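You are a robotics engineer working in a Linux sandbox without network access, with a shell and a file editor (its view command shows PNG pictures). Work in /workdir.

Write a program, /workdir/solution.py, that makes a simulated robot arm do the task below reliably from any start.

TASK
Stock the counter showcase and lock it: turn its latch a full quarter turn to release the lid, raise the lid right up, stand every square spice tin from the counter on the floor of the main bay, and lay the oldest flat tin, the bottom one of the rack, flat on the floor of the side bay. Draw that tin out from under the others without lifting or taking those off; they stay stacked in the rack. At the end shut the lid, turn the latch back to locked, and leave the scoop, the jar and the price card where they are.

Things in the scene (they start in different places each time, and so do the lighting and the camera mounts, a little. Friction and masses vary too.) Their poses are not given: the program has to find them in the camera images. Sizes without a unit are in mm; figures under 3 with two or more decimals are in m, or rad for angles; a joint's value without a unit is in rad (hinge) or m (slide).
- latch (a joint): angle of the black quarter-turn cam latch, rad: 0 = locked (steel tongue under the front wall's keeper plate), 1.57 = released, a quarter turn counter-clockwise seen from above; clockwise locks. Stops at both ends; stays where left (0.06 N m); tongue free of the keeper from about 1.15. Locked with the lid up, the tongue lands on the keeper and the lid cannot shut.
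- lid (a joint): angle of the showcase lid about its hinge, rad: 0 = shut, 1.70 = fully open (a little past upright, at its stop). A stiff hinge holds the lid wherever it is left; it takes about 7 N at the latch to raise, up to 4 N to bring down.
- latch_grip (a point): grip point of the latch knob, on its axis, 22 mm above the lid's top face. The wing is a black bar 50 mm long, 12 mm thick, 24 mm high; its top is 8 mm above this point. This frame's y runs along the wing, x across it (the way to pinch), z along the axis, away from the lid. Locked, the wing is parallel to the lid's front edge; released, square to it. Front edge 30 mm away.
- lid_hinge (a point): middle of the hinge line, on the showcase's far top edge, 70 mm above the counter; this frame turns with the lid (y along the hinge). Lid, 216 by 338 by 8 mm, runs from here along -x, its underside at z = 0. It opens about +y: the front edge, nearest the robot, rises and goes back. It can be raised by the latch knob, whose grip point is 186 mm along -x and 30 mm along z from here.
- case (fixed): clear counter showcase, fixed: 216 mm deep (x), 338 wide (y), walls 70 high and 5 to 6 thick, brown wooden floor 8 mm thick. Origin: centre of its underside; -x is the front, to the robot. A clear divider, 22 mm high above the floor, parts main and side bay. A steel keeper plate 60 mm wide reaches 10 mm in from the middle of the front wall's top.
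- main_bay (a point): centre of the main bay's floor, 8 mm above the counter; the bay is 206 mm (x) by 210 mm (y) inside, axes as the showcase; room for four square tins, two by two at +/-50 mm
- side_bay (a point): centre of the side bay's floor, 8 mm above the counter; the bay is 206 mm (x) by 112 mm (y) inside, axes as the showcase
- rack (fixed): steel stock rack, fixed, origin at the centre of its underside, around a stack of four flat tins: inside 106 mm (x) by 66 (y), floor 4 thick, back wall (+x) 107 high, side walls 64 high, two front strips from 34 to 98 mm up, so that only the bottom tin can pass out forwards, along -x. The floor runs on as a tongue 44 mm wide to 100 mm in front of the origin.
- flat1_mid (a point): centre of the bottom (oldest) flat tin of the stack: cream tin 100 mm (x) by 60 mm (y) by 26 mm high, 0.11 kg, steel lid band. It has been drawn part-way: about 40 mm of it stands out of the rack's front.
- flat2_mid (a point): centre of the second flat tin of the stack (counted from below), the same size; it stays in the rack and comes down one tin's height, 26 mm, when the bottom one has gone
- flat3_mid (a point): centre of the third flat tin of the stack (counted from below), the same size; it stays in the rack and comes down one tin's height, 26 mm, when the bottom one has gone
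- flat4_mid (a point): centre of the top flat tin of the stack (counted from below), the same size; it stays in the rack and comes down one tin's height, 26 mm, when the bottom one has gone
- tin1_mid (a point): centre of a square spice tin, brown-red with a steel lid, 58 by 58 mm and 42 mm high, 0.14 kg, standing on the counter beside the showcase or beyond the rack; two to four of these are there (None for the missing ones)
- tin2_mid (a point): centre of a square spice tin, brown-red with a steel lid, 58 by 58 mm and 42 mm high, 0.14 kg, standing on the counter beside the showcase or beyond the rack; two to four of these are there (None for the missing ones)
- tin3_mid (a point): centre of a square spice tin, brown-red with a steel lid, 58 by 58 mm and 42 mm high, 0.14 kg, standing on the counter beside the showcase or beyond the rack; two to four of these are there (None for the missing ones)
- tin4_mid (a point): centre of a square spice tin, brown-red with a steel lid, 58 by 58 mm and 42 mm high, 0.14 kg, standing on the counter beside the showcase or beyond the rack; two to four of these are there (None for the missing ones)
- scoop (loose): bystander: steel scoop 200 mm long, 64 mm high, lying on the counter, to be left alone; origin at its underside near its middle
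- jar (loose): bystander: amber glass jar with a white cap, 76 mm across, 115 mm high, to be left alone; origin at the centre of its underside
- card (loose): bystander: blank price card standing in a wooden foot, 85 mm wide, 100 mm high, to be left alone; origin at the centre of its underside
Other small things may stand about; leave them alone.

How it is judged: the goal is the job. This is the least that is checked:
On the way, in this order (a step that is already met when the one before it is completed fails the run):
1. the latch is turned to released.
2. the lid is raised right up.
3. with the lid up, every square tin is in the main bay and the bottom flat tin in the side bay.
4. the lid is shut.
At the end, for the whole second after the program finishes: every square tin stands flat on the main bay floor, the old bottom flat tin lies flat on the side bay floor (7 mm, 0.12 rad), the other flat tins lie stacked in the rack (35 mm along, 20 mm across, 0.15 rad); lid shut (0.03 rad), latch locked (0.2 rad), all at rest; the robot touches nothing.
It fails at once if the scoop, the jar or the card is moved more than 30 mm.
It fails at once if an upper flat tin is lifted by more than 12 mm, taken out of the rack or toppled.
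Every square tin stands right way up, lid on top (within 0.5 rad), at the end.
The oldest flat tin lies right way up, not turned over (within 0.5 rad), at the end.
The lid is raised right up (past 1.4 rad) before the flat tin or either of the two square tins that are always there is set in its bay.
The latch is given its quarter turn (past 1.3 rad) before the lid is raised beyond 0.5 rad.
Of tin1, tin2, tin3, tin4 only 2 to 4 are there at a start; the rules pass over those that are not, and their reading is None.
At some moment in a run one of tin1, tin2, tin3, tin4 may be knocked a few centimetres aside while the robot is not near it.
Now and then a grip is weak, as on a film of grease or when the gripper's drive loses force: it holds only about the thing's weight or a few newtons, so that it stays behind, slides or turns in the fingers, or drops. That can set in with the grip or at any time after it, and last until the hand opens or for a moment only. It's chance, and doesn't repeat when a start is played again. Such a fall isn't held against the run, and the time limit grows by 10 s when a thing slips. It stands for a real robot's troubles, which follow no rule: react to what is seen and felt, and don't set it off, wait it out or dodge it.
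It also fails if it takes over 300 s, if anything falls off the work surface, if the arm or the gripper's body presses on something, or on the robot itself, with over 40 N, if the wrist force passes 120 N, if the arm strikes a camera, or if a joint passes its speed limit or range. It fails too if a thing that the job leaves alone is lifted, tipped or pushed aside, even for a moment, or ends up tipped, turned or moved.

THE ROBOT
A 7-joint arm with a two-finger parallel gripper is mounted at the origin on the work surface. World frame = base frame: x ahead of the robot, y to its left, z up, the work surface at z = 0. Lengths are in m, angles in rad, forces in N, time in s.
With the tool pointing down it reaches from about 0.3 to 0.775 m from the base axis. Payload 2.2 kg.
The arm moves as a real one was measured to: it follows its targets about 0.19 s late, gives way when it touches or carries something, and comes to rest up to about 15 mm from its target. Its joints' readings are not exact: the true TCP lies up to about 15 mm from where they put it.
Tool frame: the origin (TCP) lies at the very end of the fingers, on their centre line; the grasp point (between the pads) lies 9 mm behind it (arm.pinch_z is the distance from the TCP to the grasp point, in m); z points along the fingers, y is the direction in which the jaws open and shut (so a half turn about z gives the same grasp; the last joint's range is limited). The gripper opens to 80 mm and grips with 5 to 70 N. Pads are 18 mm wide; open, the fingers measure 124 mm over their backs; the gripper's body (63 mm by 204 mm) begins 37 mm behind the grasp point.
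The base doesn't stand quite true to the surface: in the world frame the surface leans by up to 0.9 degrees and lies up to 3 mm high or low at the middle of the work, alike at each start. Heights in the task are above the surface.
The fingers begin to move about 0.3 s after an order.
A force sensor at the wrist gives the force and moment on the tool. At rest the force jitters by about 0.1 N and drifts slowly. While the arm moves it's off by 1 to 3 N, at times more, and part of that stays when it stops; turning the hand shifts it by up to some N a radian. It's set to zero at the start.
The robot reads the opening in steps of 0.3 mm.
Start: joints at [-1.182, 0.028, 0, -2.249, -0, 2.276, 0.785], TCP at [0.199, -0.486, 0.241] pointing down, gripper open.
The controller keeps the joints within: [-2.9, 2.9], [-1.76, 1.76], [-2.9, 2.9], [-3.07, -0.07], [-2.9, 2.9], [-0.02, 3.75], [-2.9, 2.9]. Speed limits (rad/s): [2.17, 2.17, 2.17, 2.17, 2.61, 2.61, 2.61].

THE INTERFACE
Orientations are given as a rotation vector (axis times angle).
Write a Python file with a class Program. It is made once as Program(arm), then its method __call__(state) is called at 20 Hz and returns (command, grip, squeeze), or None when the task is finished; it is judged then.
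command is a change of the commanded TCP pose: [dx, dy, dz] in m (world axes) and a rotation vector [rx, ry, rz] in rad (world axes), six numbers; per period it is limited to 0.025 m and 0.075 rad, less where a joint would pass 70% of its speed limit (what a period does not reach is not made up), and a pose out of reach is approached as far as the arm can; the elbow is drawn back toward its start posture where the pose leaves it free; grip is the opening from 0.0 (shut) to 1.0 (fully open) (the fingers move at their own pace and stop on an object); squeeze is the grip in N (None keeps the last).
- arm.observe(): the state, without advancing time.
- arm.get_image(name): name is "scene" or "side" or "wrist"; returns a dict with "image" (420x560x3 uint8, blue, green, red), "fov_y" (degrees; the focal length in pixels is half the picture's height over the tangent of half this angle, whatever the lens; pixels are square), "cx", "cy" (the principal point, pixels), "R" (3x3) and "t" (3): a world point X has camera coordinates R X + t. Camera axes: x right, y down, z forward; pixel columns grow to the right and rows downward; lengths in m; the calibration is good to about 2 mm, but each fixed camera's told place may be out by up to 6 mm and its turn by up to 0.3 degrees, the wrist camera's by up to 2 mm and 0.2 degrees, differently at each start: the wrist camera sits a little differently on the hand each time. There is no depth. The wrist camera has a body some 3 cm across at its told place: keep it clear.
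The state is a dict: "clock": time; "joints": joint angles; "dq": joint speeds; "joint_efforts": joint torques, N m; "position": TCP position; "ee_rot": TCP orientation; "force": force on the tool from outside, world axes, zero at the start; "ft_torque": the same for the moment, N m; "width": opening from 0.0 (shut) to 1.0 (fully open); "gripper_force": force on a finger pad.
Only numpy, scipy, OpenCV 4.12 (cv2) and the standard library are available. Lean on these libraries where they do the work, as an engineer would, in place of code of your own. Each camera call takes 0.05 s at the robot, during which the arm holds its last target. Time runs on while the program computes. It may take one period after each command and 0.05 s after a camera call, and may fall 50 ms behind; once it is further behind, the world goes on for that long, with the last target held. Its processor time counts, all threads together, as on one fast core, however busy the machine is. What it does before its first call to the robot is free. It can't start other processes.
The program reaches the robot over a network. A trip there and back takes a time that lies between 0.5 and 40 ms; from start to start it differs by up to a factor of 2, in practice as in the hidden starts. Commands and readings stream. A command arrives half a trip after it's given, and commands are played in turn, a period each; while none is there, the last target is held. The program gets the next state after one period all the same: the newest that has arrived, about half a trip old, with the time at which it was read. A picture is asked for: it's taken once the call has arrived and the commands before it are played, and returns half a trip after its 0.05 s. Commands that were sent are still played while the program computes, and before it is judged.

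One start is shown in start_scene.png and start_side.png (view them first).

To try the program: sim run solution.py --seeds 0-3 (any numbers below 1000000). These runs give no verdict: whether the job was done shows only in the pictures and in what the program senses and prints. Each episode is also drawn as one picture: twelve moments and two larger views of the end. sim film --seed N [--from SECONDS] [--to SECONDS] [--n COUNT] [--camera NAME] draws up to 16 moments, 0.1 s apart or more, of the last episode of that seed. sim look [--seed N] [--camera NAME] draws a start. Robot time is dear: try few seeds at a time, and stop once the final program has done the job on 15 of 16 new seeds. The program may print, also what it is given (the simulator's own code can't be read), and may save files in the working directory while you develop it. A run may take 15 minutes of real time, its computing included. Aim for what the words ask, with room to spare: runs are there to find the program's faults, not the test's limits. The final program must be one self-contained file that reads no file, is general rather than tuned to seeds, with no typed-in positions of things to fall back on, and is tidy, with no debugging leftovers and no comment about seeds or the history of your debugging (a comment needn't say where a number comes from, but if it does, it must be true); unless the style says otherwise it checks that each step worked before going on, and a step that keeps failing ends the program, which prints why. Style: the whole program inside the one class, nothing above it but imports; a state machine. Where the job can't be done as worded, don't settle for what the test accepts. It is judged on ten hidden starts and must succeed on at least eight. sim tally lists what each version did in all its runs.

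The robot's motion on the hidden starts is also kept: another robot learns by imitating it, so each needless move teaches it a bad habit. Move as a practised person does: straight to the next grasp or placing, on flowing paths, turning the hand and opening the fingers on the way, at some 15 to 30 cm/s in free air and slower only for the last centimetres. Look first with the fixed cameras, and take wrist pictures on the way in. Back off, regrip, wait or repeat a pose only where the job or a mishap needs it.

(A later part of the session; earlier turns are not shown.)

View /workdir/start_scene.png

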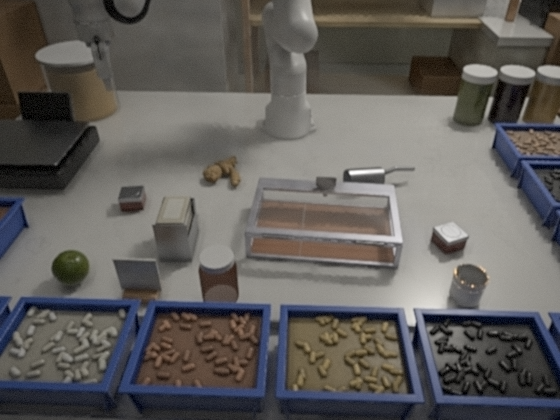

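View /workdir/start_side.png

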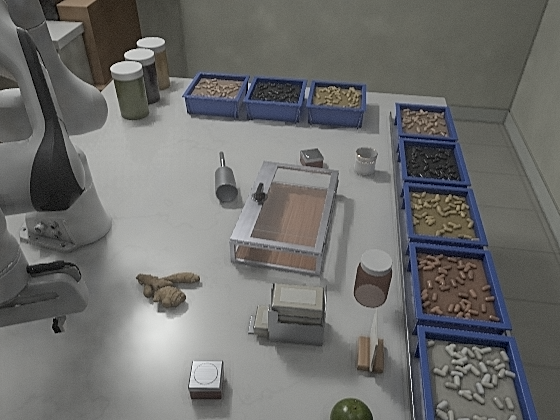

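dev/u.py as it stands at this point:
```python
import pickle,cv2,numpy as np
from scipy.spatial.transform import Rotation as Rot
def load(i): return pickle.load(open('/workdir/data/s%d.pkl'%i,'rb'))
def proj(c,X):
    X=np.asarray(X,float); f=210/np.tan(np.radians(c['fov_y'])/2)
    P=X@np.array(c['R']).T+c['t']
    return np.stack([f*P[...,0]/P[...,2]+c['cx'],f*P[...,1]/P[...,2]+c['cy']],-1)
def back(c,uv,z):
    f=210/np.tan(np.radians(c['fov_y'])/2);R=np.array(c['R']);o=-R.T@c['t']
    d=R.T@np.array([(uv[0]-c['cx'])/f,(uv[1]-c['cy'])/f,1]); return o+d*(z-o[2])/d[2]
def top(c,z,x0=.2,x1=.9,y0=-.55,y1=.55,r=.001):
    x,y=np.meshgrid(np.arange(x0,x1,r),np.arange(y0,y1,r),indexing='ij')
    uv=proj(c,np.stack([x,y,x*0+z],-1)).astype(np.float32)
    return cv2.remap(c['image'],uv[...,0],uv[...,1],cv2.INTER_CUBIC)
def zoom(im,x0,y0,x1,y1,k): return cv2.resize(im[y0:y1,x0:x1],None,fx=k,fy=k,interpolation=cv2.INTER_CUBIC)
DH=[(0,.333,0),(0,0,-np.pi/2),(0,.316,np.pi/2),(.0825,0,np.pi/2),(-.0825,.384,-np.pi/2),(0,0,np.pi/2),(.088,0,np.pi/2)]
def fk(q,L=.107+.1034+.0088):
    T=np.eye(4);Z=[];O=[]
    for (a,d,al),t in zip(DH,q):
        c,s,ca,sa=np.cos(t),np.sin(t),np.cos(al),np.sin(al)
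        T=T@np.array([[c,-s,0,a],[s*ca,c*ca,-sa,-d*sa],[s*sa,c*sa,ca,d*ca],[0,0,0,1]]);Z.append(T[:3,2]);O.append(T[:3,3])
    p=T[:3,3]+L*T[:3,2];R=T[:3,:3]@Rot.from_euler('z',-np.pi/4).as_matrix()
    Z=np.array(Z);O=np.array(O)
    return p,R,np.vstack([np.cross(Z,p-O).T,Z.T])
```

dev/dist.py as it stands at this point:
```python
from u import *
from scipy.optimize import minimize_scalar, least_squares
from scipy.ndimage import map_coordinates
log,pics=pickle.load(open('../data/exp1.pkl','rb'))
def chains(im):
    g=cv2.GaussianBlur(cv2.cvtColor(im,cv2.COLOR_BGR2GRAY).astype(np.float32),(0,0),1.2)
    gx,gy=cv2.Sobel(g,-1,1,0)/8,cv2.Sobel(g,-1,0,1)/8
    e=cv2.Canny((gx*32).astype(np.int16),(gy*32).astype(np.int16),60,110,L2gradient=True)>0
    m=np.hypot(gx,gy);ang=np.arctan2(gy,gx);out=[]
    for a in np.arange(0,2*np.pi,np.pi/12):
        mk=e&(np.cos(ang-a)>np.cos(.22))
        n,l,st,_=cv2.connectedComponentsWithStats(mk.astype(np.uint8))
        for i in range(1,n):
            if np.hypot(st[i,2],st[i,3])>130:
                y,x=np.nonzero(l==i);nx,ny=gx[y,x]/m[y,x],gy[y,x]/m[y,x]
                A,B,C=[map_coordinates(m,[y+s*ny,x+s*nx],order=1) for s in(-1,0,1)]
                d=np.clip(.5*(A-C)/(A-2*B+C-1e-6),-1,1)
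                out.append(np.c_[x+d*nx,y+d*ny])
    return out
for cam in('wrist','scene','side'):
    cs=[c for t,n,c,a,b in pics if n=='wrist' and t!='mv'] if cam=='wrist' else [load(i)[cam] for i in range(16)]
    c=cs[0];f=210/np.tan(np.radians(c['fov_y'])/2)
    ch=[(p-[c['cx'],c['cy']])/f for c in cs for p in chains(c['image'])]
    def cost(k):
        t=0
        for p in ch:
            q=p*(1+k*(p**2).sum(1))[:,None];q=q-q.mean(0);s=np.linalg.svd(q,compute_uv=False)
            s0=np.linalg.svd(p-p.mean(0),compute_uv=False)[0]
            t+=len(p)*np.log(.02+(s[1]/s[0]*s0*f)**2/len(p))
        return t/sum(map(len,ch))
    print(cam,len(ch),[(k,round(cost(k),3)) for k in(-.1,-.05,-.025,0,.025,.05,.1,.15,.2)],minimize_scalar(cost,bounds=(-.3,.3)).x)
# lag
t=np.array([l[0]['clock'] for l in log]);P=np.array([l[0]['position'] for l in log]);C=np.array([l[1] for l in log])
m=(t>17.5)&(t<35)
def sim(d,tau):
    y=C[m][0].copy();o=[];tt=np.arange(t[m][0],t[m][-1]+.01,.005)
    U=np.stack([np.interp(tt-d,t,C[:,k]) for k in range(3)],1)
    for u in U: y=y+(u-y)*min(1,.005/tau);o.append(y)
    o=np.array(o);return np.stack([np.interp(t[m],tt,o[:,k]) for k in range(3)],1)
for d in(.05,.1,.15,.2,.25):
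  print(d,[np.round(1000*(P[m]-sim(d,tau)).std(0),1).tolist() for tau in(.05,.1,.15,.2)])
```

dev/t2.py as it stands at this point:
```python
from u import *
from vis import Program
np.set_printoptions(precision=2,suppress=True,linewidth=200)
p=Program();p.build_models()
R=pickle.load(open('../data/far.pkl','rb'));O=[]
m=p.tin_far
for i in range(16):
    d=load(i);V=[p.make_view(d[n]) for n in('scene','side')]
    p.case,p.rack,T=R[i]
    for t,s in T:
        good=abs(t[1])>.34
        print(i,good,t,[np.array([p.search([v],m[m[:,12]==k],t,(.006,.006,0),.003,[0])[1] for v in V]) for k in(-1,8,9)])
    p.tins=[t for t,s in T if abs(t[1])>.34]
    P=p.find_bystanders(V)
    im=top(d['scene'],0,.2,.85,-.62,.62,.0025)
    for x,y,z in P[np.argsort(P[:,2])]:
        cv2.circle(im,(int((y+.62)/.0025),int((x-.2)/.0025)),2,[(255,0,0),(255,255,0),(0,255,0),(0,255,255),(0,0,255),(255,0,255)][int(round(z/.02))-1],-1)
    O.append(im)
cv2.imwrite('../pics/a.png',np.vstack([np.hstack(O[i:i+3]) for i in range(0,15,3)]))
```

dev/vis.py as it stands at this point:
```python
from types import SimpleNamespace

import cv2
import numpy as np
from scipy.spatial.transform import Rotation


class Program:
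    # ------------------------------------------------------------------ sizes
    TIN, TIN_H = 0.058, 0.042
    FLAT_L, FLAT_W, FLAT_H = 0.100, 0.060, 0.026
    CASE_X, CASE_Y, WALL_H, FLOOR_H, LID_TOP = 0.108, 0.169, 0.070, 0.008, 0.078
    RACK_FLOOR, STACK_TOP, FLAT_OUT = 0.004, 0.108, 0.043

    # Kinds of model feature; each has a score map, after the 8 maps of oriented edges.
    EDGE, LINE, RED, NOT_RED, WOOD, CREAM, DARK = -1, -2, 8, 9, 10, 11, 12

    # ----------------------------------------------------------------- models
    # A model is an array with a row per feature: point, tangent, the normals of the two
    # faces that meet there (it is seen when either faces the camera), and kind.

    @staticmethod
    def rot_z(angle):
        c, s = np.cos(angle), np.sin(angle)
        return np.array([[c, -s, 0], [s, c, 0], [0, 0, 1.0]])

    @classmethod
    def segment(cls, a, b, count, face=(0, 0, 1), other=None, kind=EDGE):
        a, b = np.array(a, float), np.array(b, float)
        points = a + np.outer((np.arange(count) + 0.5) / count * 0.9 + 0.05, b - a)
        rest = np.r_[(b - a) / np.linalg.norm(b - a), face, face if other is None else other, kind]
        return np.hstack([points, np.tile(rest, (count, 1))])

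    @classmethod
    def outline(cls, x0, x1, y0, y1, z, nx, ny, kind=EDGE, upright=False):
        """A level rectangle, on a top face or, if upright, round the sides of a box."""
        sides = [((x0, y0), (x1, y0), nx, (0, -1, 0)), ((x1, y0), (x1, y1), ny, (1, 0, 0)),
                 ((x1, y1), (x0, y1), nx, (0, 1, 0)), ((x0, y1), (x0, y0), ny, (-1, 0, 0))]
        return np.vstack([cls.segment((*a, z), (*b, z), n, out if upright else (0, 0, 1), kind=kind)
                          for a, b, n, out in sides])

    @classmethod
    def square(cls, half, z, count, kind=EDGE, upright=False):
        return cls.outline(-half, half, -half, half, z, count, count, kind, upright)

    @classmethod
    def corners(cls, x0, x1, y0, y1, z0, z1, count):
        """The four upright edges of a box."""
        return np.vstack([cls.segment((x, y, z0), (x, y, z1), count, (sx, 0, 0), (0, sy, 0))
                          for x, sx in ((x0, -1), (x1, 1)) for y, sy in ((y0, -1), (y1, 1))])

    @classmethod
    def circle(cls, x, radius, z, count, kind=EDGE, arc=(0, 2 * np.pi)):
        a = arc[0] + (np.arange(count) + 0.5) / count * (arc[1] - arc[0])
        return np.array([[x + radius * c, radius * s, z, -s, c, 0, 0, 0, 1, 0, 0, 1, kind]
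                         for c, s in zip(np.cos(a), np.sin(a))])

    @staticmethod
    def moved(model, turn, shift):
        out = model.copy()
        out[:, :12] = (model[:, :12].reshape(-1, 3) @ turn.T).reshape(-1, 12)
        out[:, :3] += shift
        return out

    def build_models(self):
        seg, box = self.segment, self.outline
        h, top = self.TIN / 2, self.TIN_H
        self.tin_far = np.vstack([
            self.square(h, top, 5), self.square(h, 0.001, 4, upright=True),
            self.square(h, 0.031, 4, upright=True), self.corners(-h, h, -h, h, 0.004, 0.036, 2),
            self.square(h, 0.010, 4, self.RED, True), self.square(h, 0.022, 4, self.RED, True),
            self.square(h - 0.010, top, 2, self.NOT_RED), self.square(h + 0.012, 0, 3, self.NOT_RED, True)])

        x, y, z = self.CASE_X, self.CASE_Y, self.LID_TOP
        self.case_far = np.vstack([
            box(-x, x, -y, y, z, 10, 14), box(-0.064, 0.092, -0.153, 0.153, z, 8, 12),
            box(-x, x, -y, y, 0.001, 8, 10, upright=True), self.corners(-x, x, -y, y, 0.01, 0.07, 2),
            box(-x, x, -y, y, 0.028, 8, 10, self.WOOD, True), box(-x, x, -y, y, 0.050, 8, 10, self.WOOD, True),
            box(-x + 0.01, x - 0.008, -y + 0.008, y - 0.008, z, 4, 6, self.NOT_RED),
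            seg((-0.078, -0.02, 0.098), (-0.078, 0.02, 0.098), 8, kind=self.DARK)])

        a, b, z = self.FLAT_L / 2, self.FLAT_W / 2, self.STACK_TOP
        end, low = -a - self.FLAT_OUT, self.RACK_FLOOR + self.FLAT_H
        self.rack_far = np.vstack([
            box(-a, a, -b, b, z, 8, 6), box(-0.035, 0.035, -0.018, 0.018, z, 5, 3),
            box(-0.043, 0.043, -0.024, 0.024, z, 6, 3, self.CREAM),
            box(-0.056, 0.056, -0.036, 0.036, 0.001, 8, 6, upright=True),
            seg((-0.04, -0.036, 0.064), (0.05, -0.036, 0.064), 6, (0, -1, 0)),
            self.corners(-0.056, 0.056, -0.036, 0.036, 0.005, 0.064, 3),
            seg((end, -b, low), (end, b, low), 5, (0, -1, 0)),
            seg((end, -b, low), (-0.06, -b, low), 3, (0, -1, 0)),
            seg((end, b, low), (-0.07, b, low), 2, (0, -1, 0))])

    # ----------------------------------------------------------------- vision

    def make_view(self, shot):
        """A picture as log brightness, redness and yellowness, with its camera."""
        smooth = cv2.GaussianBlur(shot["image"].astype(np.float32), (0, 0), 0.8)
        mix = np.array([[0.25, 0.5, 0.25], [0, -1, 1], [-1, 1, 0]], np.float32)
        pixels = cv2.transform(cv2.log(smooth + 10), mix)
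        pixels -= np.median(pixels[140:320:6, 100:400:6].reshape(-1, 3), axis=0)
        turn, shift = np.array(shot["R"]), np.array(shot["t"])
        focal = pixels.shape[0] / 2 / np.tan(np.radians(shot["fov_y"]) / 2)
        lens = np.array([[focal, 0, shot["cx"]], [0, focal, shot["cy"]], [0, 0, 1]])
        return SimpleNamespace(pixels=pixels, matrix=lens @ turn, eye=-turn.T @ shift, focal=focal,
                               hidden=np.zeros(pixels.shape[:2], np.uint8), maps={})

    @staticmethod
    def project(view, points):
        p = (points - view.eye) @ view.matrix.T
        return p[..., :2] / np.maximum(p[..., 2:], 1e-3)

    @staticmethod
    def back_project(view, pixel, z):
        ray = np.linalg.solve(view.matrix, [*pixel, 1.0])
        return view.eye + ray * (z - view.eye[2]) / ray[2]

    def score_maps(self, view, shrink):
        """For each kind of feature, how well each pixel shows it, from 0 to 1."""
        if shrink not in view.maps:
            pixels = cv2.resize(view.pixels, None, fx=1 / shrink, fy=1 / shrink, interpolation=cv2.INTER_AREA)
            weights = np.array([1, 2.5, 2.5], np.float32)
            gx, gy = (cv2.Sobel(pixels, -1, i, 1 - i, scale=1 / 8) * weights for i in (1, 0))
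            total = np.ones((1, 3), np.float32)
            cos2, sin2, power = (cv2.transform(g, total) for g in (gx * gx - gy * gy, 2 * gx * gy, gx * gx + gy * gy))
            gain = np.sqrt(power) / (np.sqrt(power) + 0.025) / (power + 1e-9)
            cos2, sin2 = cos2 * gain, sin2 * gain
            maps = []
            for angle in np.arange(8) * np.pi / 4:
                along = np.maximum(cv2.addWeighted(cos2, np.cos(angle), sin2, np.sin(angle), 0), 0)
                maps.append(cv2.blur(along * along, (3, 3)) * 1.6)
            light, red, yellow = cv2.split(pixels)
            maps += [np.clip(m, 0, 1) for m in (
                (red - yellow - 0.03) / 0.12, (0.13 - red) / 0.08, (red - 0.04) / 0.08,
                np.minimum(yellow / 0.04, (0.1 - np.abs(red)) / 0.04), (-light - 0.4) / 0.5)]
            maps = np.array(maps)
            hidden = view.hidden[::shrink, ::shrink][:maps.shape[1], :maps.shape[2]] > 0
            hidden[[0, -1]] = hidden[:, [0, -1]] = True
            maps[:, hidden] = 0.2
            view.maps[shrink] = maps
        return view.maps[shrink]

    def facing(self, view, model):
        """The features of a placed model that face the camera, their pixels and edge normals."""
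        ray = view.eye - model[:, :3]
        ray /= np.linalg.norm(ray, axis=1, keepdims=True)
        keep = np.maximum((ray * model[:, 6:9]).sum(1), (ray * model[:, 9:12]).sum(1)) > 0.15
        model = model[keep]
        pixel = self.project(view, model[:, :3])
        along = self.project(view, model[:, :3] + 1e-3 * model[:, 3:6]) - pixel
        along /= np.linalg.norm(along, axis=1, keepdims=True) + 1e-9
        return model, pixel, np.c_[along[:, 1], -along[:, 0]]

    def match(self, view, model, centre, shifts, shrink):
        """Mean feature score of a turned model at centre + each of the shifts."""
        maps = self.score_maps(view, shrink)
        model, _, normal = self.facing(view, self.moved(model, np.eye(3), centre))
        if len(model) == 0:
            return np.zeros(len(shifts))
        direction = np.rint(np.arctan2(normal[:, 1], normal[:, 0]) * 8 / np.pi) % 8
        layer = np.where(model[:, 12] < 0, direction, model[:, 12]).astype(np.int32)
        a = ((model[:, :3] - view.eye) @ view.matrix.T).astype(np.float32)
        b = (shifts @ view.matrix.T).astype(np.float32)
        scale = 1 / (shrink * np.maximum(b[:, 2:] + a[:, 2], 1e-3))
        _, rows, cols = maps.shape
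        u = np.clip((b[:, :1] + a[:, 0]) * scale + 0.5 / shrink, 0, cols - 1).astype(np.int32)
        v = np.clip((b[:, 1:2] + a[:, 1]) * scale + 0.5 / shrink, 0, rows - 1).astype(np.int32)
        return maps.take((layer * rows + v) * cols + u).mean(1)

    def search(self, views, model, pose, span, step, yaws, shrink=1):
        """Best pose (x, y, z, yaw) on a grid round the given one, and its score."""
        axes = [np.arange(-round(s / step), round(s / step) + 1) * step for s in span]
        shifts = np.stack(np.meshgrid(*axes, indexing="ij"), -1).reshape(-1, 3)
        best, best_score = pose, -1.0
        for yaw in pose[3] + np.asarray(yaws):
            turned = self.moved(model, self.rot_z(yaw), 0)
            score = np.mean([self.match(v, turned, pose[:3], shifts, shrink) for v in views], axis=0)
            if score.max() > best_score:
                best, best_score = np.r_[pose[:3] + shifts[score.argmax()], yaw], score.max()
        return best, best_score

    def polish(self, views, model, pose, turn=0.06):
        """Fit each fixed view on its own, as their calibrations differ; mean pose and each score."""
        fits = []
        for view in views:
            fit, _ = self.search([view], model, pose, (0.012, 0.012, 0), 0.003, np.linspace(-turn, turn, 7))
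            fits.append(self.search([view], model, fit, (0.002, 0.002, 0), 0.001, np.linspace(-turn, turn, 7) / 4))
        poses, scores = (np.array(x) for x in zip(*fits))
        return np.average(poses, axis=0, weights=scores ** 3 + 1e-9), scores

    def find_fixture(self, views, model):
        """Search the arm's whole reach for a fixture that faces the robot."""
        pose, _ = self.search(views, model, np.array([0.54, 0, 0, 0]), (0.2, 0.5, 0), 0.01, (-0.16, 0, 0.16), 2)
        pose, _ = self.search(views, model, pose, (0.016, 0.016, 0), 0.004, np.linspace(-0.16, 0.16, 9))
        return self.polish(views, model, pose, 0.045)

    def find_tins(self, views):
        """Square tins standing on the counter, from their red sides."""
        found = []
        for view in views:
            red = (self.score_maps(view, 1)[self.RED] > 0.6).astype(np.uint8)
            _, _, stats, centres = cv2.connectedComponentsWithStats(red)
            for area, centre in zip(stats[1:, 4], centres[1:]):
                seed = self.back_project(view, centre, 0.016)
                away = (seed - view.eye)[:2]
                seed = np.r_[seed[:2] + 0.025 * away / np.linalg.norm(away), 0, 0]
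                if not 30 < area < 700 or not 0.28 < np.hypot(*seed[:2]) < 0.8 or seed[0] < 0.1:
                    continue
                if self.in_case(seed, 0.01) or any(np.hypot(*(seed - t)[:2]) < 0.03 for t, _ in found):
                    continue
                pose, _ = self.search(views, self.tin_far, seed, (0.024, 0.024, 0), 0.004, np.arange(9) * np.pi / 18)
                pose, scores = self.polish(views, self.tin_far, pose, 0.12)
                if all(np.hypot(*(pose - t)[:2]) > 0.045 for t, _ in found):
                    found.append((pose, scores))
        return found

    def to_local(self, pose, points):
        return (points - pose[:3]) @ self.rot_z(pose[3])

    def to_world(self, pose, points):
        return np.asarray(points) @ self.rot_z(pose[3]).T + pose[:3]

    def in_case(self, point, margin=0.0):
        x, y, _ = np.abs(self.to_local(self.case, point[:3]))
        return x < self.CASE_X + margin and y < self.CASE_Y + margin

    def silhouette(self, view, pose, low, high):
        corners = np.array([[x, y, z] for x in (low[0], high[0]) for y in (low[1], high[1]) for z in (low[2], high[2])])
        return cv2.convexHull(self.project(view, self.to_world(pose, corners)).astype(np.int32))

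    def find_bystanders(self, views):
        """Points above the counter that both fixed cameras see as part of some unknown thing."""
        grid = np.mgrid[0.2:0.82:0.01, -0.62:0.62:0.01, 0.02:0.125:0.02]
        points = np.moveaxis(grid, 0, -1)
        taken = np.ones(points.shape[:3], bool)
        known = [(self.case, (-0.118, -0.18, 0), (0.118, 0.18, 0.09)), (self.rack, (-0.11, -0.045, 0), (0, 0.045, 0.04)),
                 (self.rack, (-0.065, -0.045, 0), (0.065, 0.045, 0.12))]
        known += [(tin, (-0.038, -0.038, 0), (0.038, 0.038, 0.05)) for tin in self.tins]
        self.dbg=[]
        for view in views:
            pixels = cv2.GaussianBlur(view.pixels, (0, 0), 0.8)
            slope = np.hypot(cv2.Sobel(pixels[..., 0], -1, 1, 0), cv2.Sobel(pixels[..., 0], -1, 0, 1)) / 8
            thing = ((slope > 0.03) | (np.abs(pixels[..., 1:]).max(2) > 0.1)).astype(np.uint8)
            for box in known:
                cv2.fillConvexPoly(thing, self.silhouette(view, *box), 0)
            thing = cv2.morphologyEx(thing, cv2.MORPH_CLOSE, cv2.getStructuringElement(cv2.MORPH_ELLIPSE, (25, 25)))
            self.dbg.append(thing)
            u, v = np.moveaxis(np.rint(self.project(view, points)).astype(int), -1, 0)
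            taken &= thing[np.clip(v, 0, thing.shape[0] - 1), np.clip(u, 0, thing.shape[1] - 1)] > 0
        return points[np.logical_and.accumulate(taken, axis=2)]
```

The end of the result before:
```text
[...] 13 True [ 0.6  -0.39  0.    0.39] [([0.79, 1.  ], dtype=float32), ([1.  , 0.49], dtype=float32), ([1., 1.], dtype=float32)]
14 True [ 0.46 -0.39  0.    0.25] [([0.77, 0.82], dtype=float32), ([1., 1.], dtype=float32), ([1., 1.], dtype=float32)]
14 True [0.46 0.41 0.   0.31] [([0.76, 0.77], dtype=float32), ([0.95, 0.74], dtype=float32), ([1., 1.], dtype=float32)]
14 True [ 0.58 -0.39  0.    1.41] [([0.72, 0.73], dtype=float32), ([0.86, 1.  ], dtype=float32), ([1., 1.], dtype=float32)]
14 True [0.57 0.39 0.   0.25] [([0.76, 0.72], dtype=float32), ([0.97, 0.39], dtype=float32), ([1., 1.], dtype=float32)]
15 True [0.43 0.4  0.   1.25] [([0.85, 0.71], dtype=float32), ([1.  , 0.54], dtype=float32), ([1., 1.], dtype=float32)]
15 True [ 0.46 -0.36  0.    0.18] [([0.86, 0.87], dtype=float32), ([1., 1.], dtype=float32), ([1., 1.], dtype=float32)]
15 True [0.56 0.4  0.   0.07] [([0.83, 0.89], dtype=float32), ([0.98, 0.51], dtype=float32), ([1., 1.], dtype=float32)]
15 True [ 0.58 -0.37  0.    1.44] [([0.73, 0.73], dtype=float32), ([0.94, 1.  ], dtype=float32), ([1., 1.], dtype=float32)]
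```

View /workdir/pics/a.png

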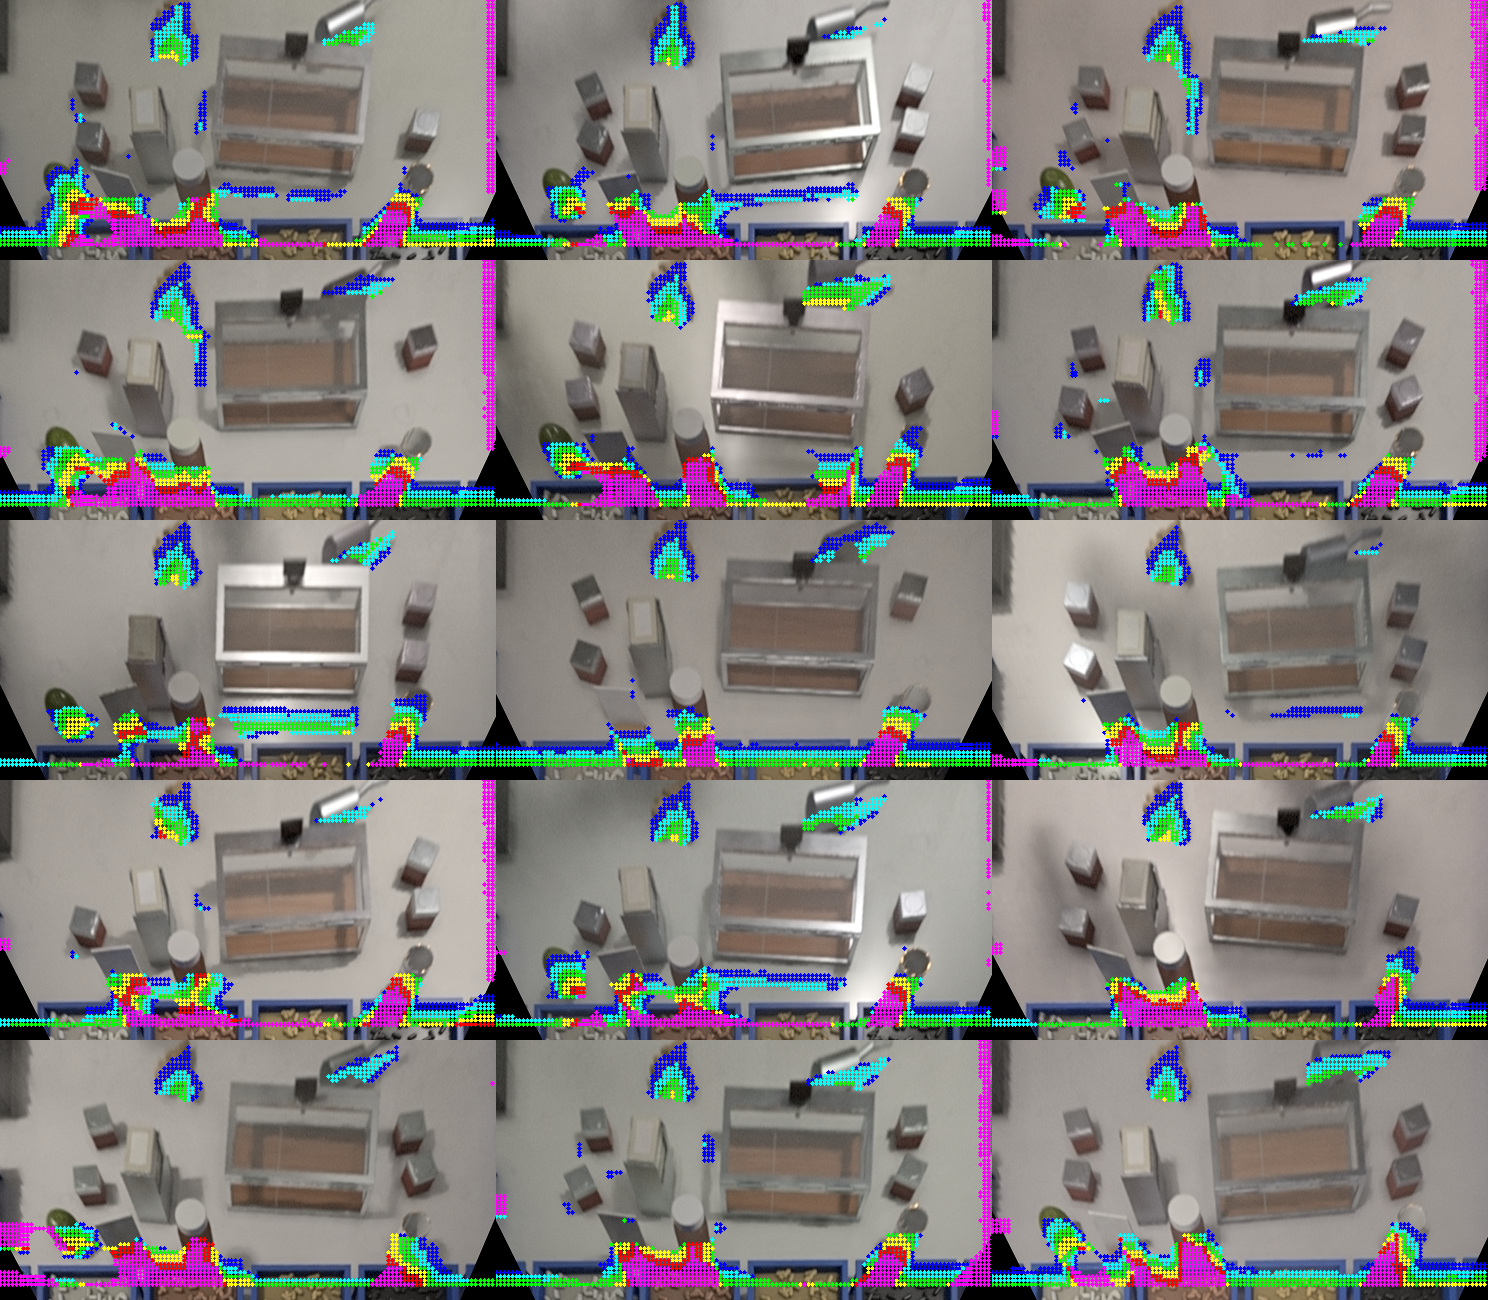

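```bash
cd /workdir/dev; cat >> vis.py <<'E'

    def refine(self, view, model, pose):
        """Pull a model's edges onto a picture's: pose, its information matrix, share of edges found."""
        model = model[model[:, 12] < 0]
        rows, cols = view.hidden.shape
        start, give = pose, np.diag(1 / np.array([0.02, 0.02, 0.02, 0.2]) ** 2)
        for reach in (6, 3.5, 2):
            seen, pixel, normal = self.facing(view, self.moved(model, self.rot_z(pose[3]), pose[:3]))
            u, v = np.clip(pixel, 0, (cols - 1, rows - 1)).astype(int).T
            keep = (view.hidden[v, u] == 0) & (u > 5) & (v > 5) & (u < cols - 6) & (v < rows - 6)
            if keep.sum() < 12:
                return start, np.zeros((4, 4)), 0.0
            seen, pixel, normal = seen[keep], pixel[keep], normal[keep]
            steps = np.arange(-reach - 2, reach + 2.1, 0.5)
            across = pixel[:, None] + steps[:, None] * normal[:, None]
            along = np.c_[-normal[:, 1], normal[:, 0]][:, None]
            profile = sum(cv2.remap(view.pixels, (across + k * along).astype(np.float32), None, cv2.INTER_LINEAR)
                          for k in (-2, 0, 2)) / 3
            edge = np.linalg.norm((profile[:, 4:-2] - profile[:, 2:-4]) * (1, 2.5, 2.5), axis=2)
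            line = np.abs(profile[:, 6:, 0] + profile[:, :-6, 0] - 2 * profile[:, 3:-3, 0])
            response = np.where(seen[:, 12:] == self.LINE, line, edge)
            steps = steps[3:-3]
            peaks = (response[:, 1:-1] >= response[:, 2:]) & (response[:, 1:-1] >= response[:, :-2])
            ranked = response[:, 1:-1] * peaks * np.exp(-0.5 * (steps[1:-1] / reach) ** 2)
            at, each = ranked.argmax(1) + 1, np.arange(len(seen))
            before, peak, after = (response[each, at + k] for k in (-1, 0, 1))
            miss = steps[at] + 0.5 * np.clip(0.5 * (after - before) / (2 * peak - before - after + 1e-6), -1, 1)
            strength = ranked.max(1) ** 2 / (ranked.max(1) ** 2 + 0.015 ** 2)
            moves = [*np.eye(3), np.cross((0, 0, 1), seen[:, :3] - pose[:3])]
            slopes = np.array([((self.project(view, seen[:, :3] + 1e-4 * m) - pixel) * normal).sum(1) for m in moves]).T / 1e-4
            step = np.zeros(4)
            for scale in (1, 0.5, 0.3, 0.3):
                weight = strength / (1 + ((miss - slopes @ step) / (scale * reach)) ** 2)
                information = slopes.T * weight @ slopes
                step = np.linalg.solve(information + give, slopes.T @ (weight * miss) + give @ (start - pose))
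            pose = pose + step
        self.dbg=(seen,pixel,normal,miss,weight,miss-slopes@step)
        return pose, information, weight.mean()
E
cat > t3.py <<'E'
from u import *
from vis import Program
import time
np.set_printoptions(precision=1,suppress=True,linewidth=200)
p=Program();p.build_models()
log,pics=pickle.load(open('../data/exp1.pkl','rb'))
W=[c for t,n,c,a,b in pics if n=='wrist']
R=pickle.load(open('../data/far.pkl','rb'))[1]
def view(i):
    v=p.make_view(W[i]); v.hidden[312:,:158]=1; v.hidden[312:,402:]=1; return v
def prof(v,m,pose,nm,r=6):
    # mean profile, in mm across the features
    M=p.moved(m,p.rot_z(pose[3]),pose[:3]); n=np.cross(M[:,3:6],M[:,6:9]); s=np.arange(-r,r+.01,.5)
    uv=p.project(v,M[:,None,:3]+s[:,None]*1e-3*n[:,None]).astype(np.float32)
    a=cv2.remap(v.pixels,uv,None,cv2.INTER_LINEAR).mean(0)[:,0]
    print('    ',nm,np.round((a-a[0])*100).astype(int))
for k,idx in((1,(0,1,2,3,4)),(2,(0,1,2,3,5,6)),(0,(17,)),(3,(17,))):
  for i in idx:
    v=view(i);t=time.time()
    m=p.square(.0285,.042,10)
    ps,s=p.search([v],m,R[2][k][0],(.03,.03,0),.003,np.linspace(-.15,.15,5),2)
    a,I,q=p.refine(v,m,ps); b,I2,q2=p.refine(v,p.circle(0,.0215,.0425,40,p.LINE),a)
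    print(k,i,'%.2f'%s,a*1000,'%.2f'%q,np.sqrt(np.diag(np.linalg.inv(I)))*1000,b[:3]*1000,'%.2f %.3f'%(q2,time.time()-t))
    if i in(3,17):
        for j in range(4): prof(v,m[j*10:j*10+10],b,j,4)
E
python3 t3.py;  python3 - <<'E'
from u import *
log,pics=pickle.load(open('../data/exp1.pkl','rb'))
W=[c for t,n,c,a,b in pics if n=='wrist']
o=[]
for i,z,b in((7,.034,(.48,.58,-.28,-.18)),(5,.034,(.48,.58,-.28,-.18)),(7,.102,(.52,.62,-.28,-.18)),(11,.112,(.41,.51,.06,.16)),(11,.085,(.41,.51,.06,.16)),(12,.112,(.41,.51,.06,.16))):
    im=top(W[i],z,*b,.0002)[:500,:500]; im=cv2.convertScaleAbs(im,alpha=1.6)
    for k in range(0,500,50): cv2.line(im,(k,0),(k,8),(0,255,255),1); cv2.putText(im,'%d'%round(b[2]*1000+k/5),(k,20),0,.35,(0,255,255));cv2.line(im,(0,k),(8,k),(0,255,255),1); cv2.putText(im,'%d'%round(b[0]*1000+k/5),(10,k),0,.35,(0,255,255))
    o.append(im)
cv2.imwrite('../pics/a.png',np.vstack([np.hstack(o[:3]),np.hstack(o[3:])]))
E
```

View /workdir/pics/a.png

```text
1 0 0.79 [ 459.  -377.2    1.2  424.9] 0.89 [0.2 0.4 1.2 8.9] [ 458.4 -379.6    6.8] 0.83 0.029
1 1 0.77 [ 458.5 -377.7   -4.5  419.2] 0.86 [0.3 0.3 1.1 8.5] [ 460.3 -380.4    7.9] 0.77 0.019
1 2 0.81 [ 459.  -377.    -3.6  417.9] 0.80 [0.3 0.3 1.  8.2] [ 460.5 -379.8    7.2] 0.72 0.021
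1 3 0.79 [ 461.2 -375.     1.9  426.6] 0.71 [0.1 0.2 0.6 6.5] [ 461.4 -377.6    6.9] 0.85 0.021
     0 [  0   1   0  -2  -5 -14 -28 -36 -36 -33 -29 -26 -25 -27 -32 -37 -38]
     1 [  0   0  -1  -4 -13 -25 -34 -27  -7   9  15  15  16  16  17  18  19]
     2 [ 0  2  3  1 -5 -8 -6 -1  2  3  3  4  4  4  4  5  6]
     3 [  0   0   1   2  -3 -16 -31 -36 -28 -17 -12 -11 -11 -11 -11 -11  -9]
1 4 0.66 [ 458.2 -381.1    1.4  421.1] 0.88 [0.3 0.6 1.1 8.4] [ 460.9 -375.4   11.4] 0.68 0.021
2 0 0.76 [ 576.9 -371.8   -0.5 1146.7] 0.92 [0.6 0.4 1.2 8.5] [ 571.1 -374.6    9.1] 0.84 0.020
2 1 0.78 [ 577.3 -372.9    0.2 1124.6] 0.56 [ 0.5  0.4  1.4 11. ] [ 573.6 -375.2   10.2] 0.82 0.020
2 2 0.83 [ 576.8 -372.1    1.4 1118.8] 0.51 [0.5 0.4 1.2 9.8] [ 573.7 -374.5    9.6] 0.86 0.020
2 3 0.78 [ 578.7 -369.3    2.1 1150.8] 0.96 [0.3 0.2 0.5 5.5] [ 574.1 -372.1    8.9] 0.75 0.019
     0 [  0   0   0  -2 -11 -25 -21   2  18  20  20  21  22  22  22  22  21]
     1 [  0  -2  -6 -10  -9  -3   6  11  13  13  13  12  12  12  12  12  13]
     2 [ 0  0 -1  1  9 23 32 28 19 11  9 15 20 22 21 21 20]
     3 [  0   0   1   3   3  -2 -14 -22 -23 -21 -19 -17 -14 -12 -10  -9 -12]
2 5 0.58 [ 575.7 -364.7    9.6 1141.6] 0.50 [ 0.9  0.9  1.3 10.6] [ 574.  -363.3   13. ] 0.45 0.022
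2 6 0.56 [ 577.9 -366.7    6.6 1156.5] 0.28 [ 1.1  1.2  1.6 14.9] [ 574.  -363.2   13.1] 0.52 0.020
0 17 1.03 [ 455.2  400.5   -1.1 1195.7] 0.92 [0.2 0.1 0.6 5.8] [458.4 399.9  10.4] 0.88 0.019
     0 [  0   0  -2  -7 -17 -29 -42 -51 -54 -54 -54 -53 -55 -59 -62 -63 -64]
     1 [  0   0   1  -3 -14 -31 -48 -54 -44 -25 -13  -9  -9  -9  -9  -8  -7]
     2 [  0   1   2   0 -12 -26 -26 -15 -10  -9  -8  -8  -8  -7  -6  -5  -4]
     3 [  0  -1  -5 -10 -21 -39 -53 -49 -31 -15  -9  -7  -7  -8  -8  -7  -7]
3 17 0.67 [ 565.1  392.8   13.  1360.2] 0.72 [0.2 0.1 0.6 6.2] [564.5 393.   14.6] 0.81 0.021
     0 [  0   1   1   0  -5 -14 -20 -17  -9  -5  -3  -3  -2  -2  -2  -1   0]
     1 [  0   3   4   0  -7 -13 -12   2  20  29  31  31  31  31  32  33  33]
     2 [ 0  0  1  9 26 40 37 19  2 -3  2  8 12 15 16 16 17]
     3 [  0   1   2   2   0  -8 -18 -19  -8   6  15  17  18  18  19  20  22]
```

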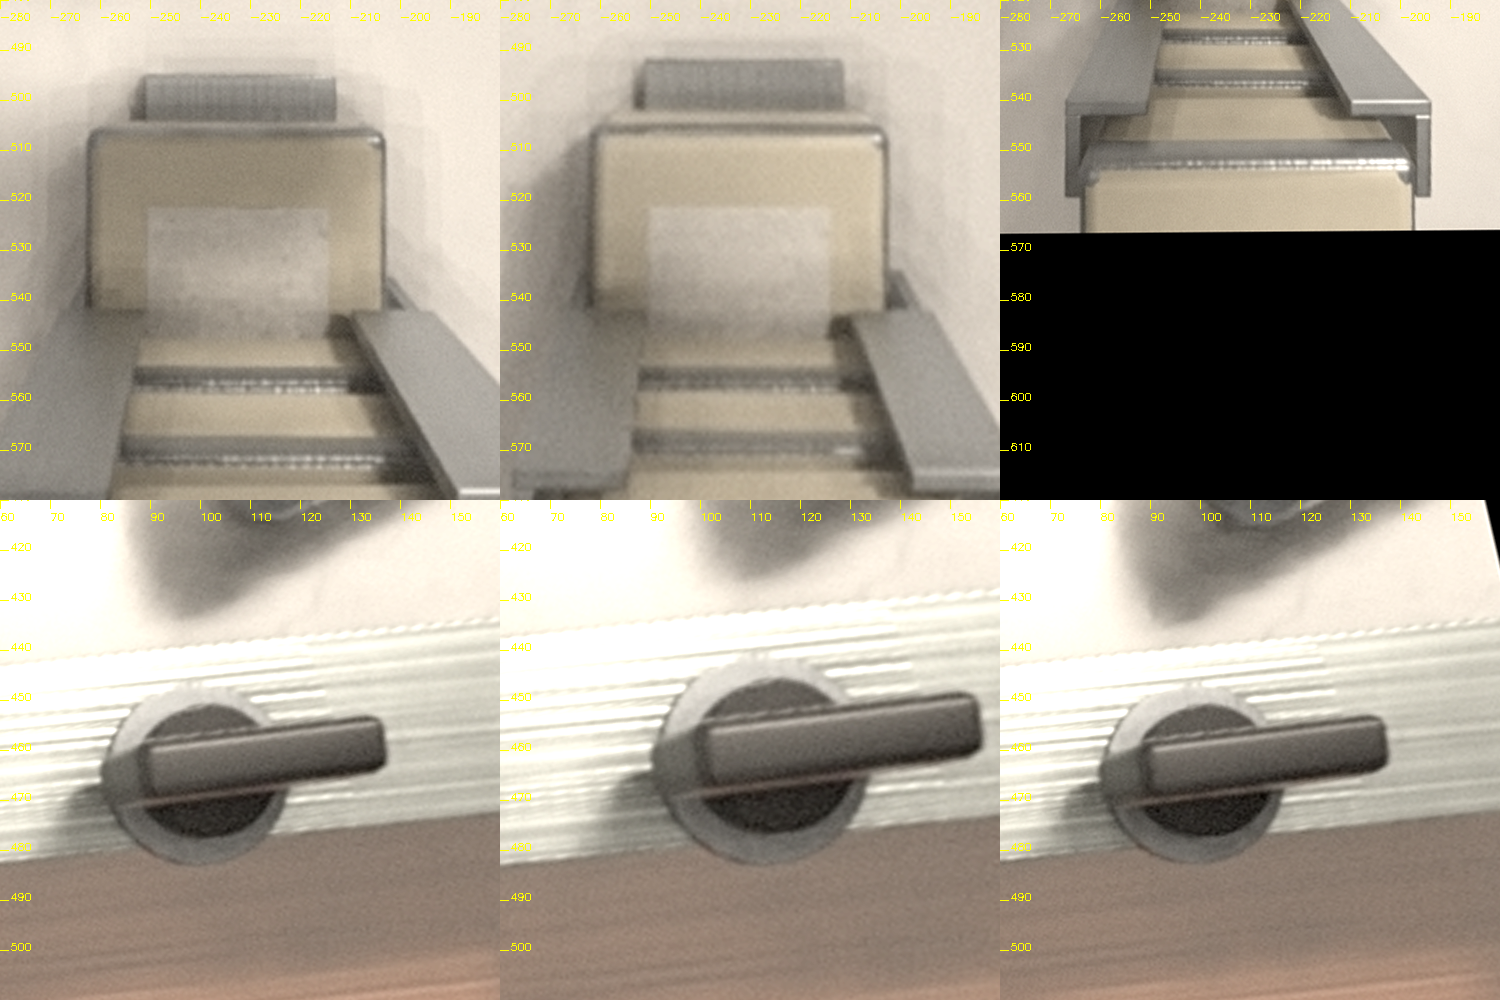

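```bash
cd /workdir; cat > solution.py <<'E'
from collections import Counter, deque
from types import SimpleNamespace

import cv2
import numpy as np
from scipy.spatial import cKDTree
from scipy.spatial.transform import Rotation


class Program:
    """Stocks the showcase and locks it.

    A state machine: each state is a generator that yields once per control period and returns
    the next state, or None to end. States move a reference pose, which servo() makes the arm follow.

    A hand pose is (x, y, z, yaw, tilt, roll) of the TCP: at zero angles the fingers point down with
    the wrist camera on the +x side, and tilt swings the fingertips towards the camera's side.
    A thing's pose is (x, y, z, yaw) of the centre of its underside.
    """

    # Sizes of things
    TIN, TIN_H = 0.058, 0.042
    FLAT_L, FLAT_W, FLAT_H = 0.100, 0.060, 0.026
    CASE_X, CASE_Y, WALL_H, FLOOR_H, LID_TOP = 0.108, 0.169, 0.070, 0.008, 0.078
    BAY_X, BAY_Y, DIVIDER_Y = 0.103, 0.164, -0.049
    HINGE, KNOB, WING = np.array([0.108, 0, 0.070]), np.array([-0.186, 0, 0.030]), 0.012
    LID_OPEN, RELEASED = 1.70, np.pi / 2
    RACK_FRONT, RACK_FLOOR, STACK_TOP, FLAT_OUT = -0.056, 0.004, 0.108, 0.040

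    # The arm: modified Denavit-Hartenberg rows (a, d, alpha), speed limits, and its lag
    LINKS = ((0, 0.333, 0), (0, 0, -np.pi / 2), (0, 0.316, np.pi / 2), (0.0825, 0, np.pi / 2),
             (-0.0825, 0.384, -np.pi / 2), (0, 0, np.pi / 2), (0.088, 0, np.pi / 2))
    JOINT_SPEEDS = np.array([2.17] * 4 + [2.61] * 3)
    PERIOD, DELAY, SMOOTHING = 0.05, 0.21, 0.10
    OPENING = 0.080

    # Motion: a radian of turning counts as LEVER metres of path
    SPEED, ACCELERATION, LEVER = 0.30, 0.7, 0.22

    # Grips and places
    TIN_DEPTH, FLAT_DEPTH = 0.016, 0.013  # of the fingertips below the top of the tin
    WING_OFFSET = 0.007                   # towards the lid's front edge, to keep the hand's body off it
    DRAW_TILT = 0.6                       # keeps the wrist camera off the stack
    DRAWN_TO = -0.158                     # flat tin's centre in the rack's frame: room for an upright hand
    FLAT_ROLL = -0.1                      # lifts the hand's body off the side wall
    SLOT_X, SLOT_Y, SIDE_SLOT = 0.044, (0.005, 0.100), (-0.015, -0.100)
    TRIES = 4

    # Kinds of model feature: three kinds of edge, and colours, numbered as their score maps
    EDGE, LINE, TINT, RED, NOT_RED, WOOD, CREAM, DARK = -1, -2, -3, 8, 9, 10, 11, 12

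    def __init__(self, arm):
        self.arm = arm
        self.build_models()
        self.activity = self.survey()
        self.failures = Counter()
        self.state = self.ref = None
        self.opening, self.squeeze = self.OPENING, 20.0
        self.bias, self.error = np.zeros(6), np.zeros(6)
        self.rest_force = np.zeros(3)
        self.in_contact = False
        self.history = deque(maxlen=12)
        self.lid, self.latch = 0.0, 0.0
        self.tins, self.stocked = [], []
        self.flat_stocked = self.closing = False
        self.target = self.held = None

    def __call__(self, state):
        self.state = state
        if self.ref is None:
            self.start_servo()
        while self.activity is not None:
            try:
                next(self.activity)
                return self.servo(), self.opening / self.OPENING, self.squeeze
            except StopIteration as finished:
                self.activity = finished.value and finished.value()
        return None

    def retry(self, why, state):
        """Go to a state after a mishap, or end the program if the same one keeps happening."""
        self.failures[why] += 1
        if self.failures[why] >= self.TRIES:
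            print(f"Giving up: {why}, {self.TRIES} times.")
            return None
        print(f"{self.state['clock']:.1f} s: {why}; trying again.")
        return state

    # ----------------------------------------------------------------- states

    def survey(self):
        """Find everything with the fixed cameras."""
        yield
        views = self.fixed_views()
        case, case_scores = self.find_fixture(views, self.case_far)
        rack, rack_scores = self.find_fixture(views, self.rack_far)
        if case_scores.mean() < 0.5 or rack_scores.mean() < 0.4:
            return self.retry("the showcase or the rack is not to be seen", self.survey)
        self.case_seen, self.rack = case, rack
        # The joint readings err differently from place to place, so the showcase is tracked
        # separately at the shut lid's knob, at the open lid's knob, and in the bays.
        self.case_shut, self.case_open, self.case = self.track(case), self.track(case), self.track(case)
        self.flat = self.track(np.r_[self.to_world(rack, (-self.FLAT_OUT, 0, self.RACK_FLOOR)), rack[3]])
        self.tins = [self.track(pose) for pose in self.find_tins(views)]
        if not 2 <= len(self.tins) <= 4:
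            return self.retry("two to four square tins are not to be seen", self.survey)
        self.bystanders = cKDTree(self.find_bystanders(views))
        return self.grasp_knob

    def grasp_knob(self):
        """Pinch the latch's wing, wherever lid and latch stand."""
        lid_shut = self.lid < self.LID_OPEN / 2
        case = self.case_shut if lid_shut else self.case_open
        model = self.lid_model(self.lid, self.latch)
        self.opening = 0.044
        arrived = yield from self.reach(
            lambda: self.knob_pose(self.lid, self.latch), lambda: self.sight(case, model, 0.016, turn=0.03),
            looks=(0.2, 0.14, 0.09) if self.lid < 0.1 else (0.09, 0.06), drop=0.07 if self.lid < 0.1 else 0.055,
            entry=0.025 if self.lid < 0.1 else 0.035)
        if self.lid < 0.1 and not self.closing:
            self.case_open.pose = self.case.pose = self.case_shut.pose
        if not arrived or not (yield from self.pinch(self.WING, 30)):
            return self.retry("the latch knob was missed", self.find_knob)
        if self.closing:
            return self.swing_lid if self.lid > 0.02 else self.turn_latch
        return self.turn_latch if self.lid < 0.1 else self.swing_lid

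    def turn_latch(self):
        """Turn the wing against its stop."""
        goal, beyond = (0.0, -0.05) if self.closing else (self.RELEASED, 0.05)
        press = self.ref - self.knob_pose(0, self.latch)
        self.in_contact = True
        path = [self.knob_pose(0, a) + press for a in np.linspace(self.latch, goal + beyond, 30)]
        for _ in self.follow(path):
            yield
        yield from self.settle(0.6, lambda: abs(self.hand_yaw() - self.ref[3] + beyond) < 0.03)
        self.latch = np.clip(self.hand_yaw() - self.case_shut.pose[3] + np.pi / 2, 0, self.RELEASED)
        if abs(self.latch - goal) > 0.12 or not self.holds(self.WING, 0.003):
            return self.retry("the latch did not turn fully", self.find_knob)
        self.latch = goal
        return self.finish if self.closing else self.swing_lid

    def swing_lid(self):
        """Carry the knob round the hinge to the lid's stop; the wing pivots between the pads."""
        goal, way = (0.0, -1) if self.closing else (self.LID_OPEN, 1)
        self.in_contact = True
        path = [self.ref] + [self.knob_pose(a, self.RELEASED) for a in np.linspace(self.lid, goal + 0.13 * way, 40)[3:]]
        at_stop = False
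        for _ in self.follow(path, speed=0.22, slow=0.035, creep=0.04, linger=0.4):
            yield
            if not self.holds(self.WING, 0.005):
                return self.retry("the knob slipped from the fingers", self.find_knob)
            self.lid = np.clip(self.hand_lid_angle(), 0, self.LID_OPEN)
            resistance = -way * self.force() @ self.rot_z(self.case.pose[3]) @ (np.sin(self.lid), 0, np.cos(self.lid))
            at_stop = abs(self.lid - goal) < 0.06 and resistance > (9 if self.closing else 13)
            if at_stop or np.linalg.norm(self.force()) > 35:
                break
        if not at_stop:
            return self.retry("the lid did not reach its stop", self.find_knob)
        self.lid = goal
        if self.closing:
            self.ref[:3] = self.expected[:3]
            return self.turn_latch
        self.case_open.pose = self.case_open.pose + np.r_[self.position() - self.knob_pose(goal, self.RELEASED)[:3], 0]
        yield from self.let_go(0.044)
        return self.choose

    def find_knob(self):
        """After a mishap: let go, rise, and look how lid and latch stand."""
        yield from self.let_go(0.044)
        yield from self.rise(0.07)
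        yield from self.settle(0.4)
        self.read_lid_and_latch()
        return self.grasp_knob

    def choose(self):
        """Square tins first, ending near the rack: the hand needs their room to draw the flat one."""
        if self.tins:
            self.target = max(self.tins, key=lambda tin: np.linalg.norm(tin.pose[:2] - self.rack[:2]))
            return self.grasp_tin
        if not self.flat_stocked:
            self.target = self.flat
            return self.draw_flat if self.flat_out() > self.DRAWN_TO + 0.012 else self.grasp_flat
        self.closing = True
        return self.grasp_knob

    def grasp_tin(self):
        tin = self.target
        self.slot = self.choose_slot(tin)
        turn, depth = self.choose_grip(tin, self.slot)

        def grip():
            return np.r_[tin.pose[:3] + (0, 0, self.TIN_H - depth), tin.pose[3] + turn, 0, 0]

        tin.spread = self.track(tin.pose).spread
        self.opening = self.OPENING
        arrived = yield from self.reach(grip, lambda: self.sight_tin(tin), (0.19, 0.14, 0.095), 0.08, depth + 0.008)
        if not arrived or not (yield from self.pinch(self.TIN, 40)):
            return self.retry("a square tin was missed", self.find_target)
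        self.take(tin.pose, (self.TIN, self.TIN, self.TIN_H))
        return self.place

    def draw_flat(self):
        """Pinch the bottom tin's free end and slide it out, righting the hand as the rack falls behind."""
        def grip(out=None):
            tin = self.flat.pose
            out = self.flat_out() if out is None else out
            tilt = self.DRAW_TILT * np.clip((out - self.DRAWN_TO) / (-self.FLAT_OUT - self.DRAWN_TO), 0, 1)
            point = self.to_world(tin, (0.013 - self.FLAT_L / 2, 0, 0.016))
            point += self.rot_z(self.rack[3])[:, 0] * (out - self.flat_out())
            return self.pinching(point, tin[3], tilt)

        self.opening = self.OPENING
        arrived = yield from self.reach(grip, self.sight_flat, (0.17, 0.12, 0.08), 0.06, 0.03)
        if not arrived or not (yield from self.pinch(self.FLAT_W, 25)):
            return self.retry("the flat tin's end was missed", self.find_target)
        self.in_contact = True
        outs = np.linspace(self.flat_out(), self.DRAWN_TO, 30)
        path = np.array([grip(out) for out in outs])
        path[:, 2] -= np.interp(outs, (-0.14, -0.11), (self.flat.pose[2] - self.case.pose[2], 0)).clip(0, 0.003)
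        for _ in self.follow(path, speed=0.15, linger=0.2):
            yield
            if not self.holds(self.FLAT_W, 0.006) or np.linalg.norm(self.force()) > 30:
                return self.retry("the flat tin did not come out", self.find_target)
        self.flat.pose = self.flat.pose + np.r_[self.rot_z(self.rack[3])[:, 0] * (outs[-1] - outs[0]), 0]
        self.flat.pose[2] -= self.RACK_FLOOR
        self.flat.spread += np.diag([0.004, 0.004, 0, 0.05]) ** 2
        yield from self.let_go(0.076)
        if not self.sight(self.flat, self.flat_model(self.FLAT_L), 0.012) or self.flat_out() > self.DRAWN_TO + 0.012:
            return self.retry("the flat tin did not come out", self.find_target)
        return self.shift_grip

    def shift_grip(self):
        """Slide the open fingers to the flat tin's middle, where it hangs level."""
        self.tare()
        for _ in self.follow([self.ref, self.flat_grip()], speed=0.12):
            yield
        return (yield from self.take_flat())

    def grasp_flat(self):
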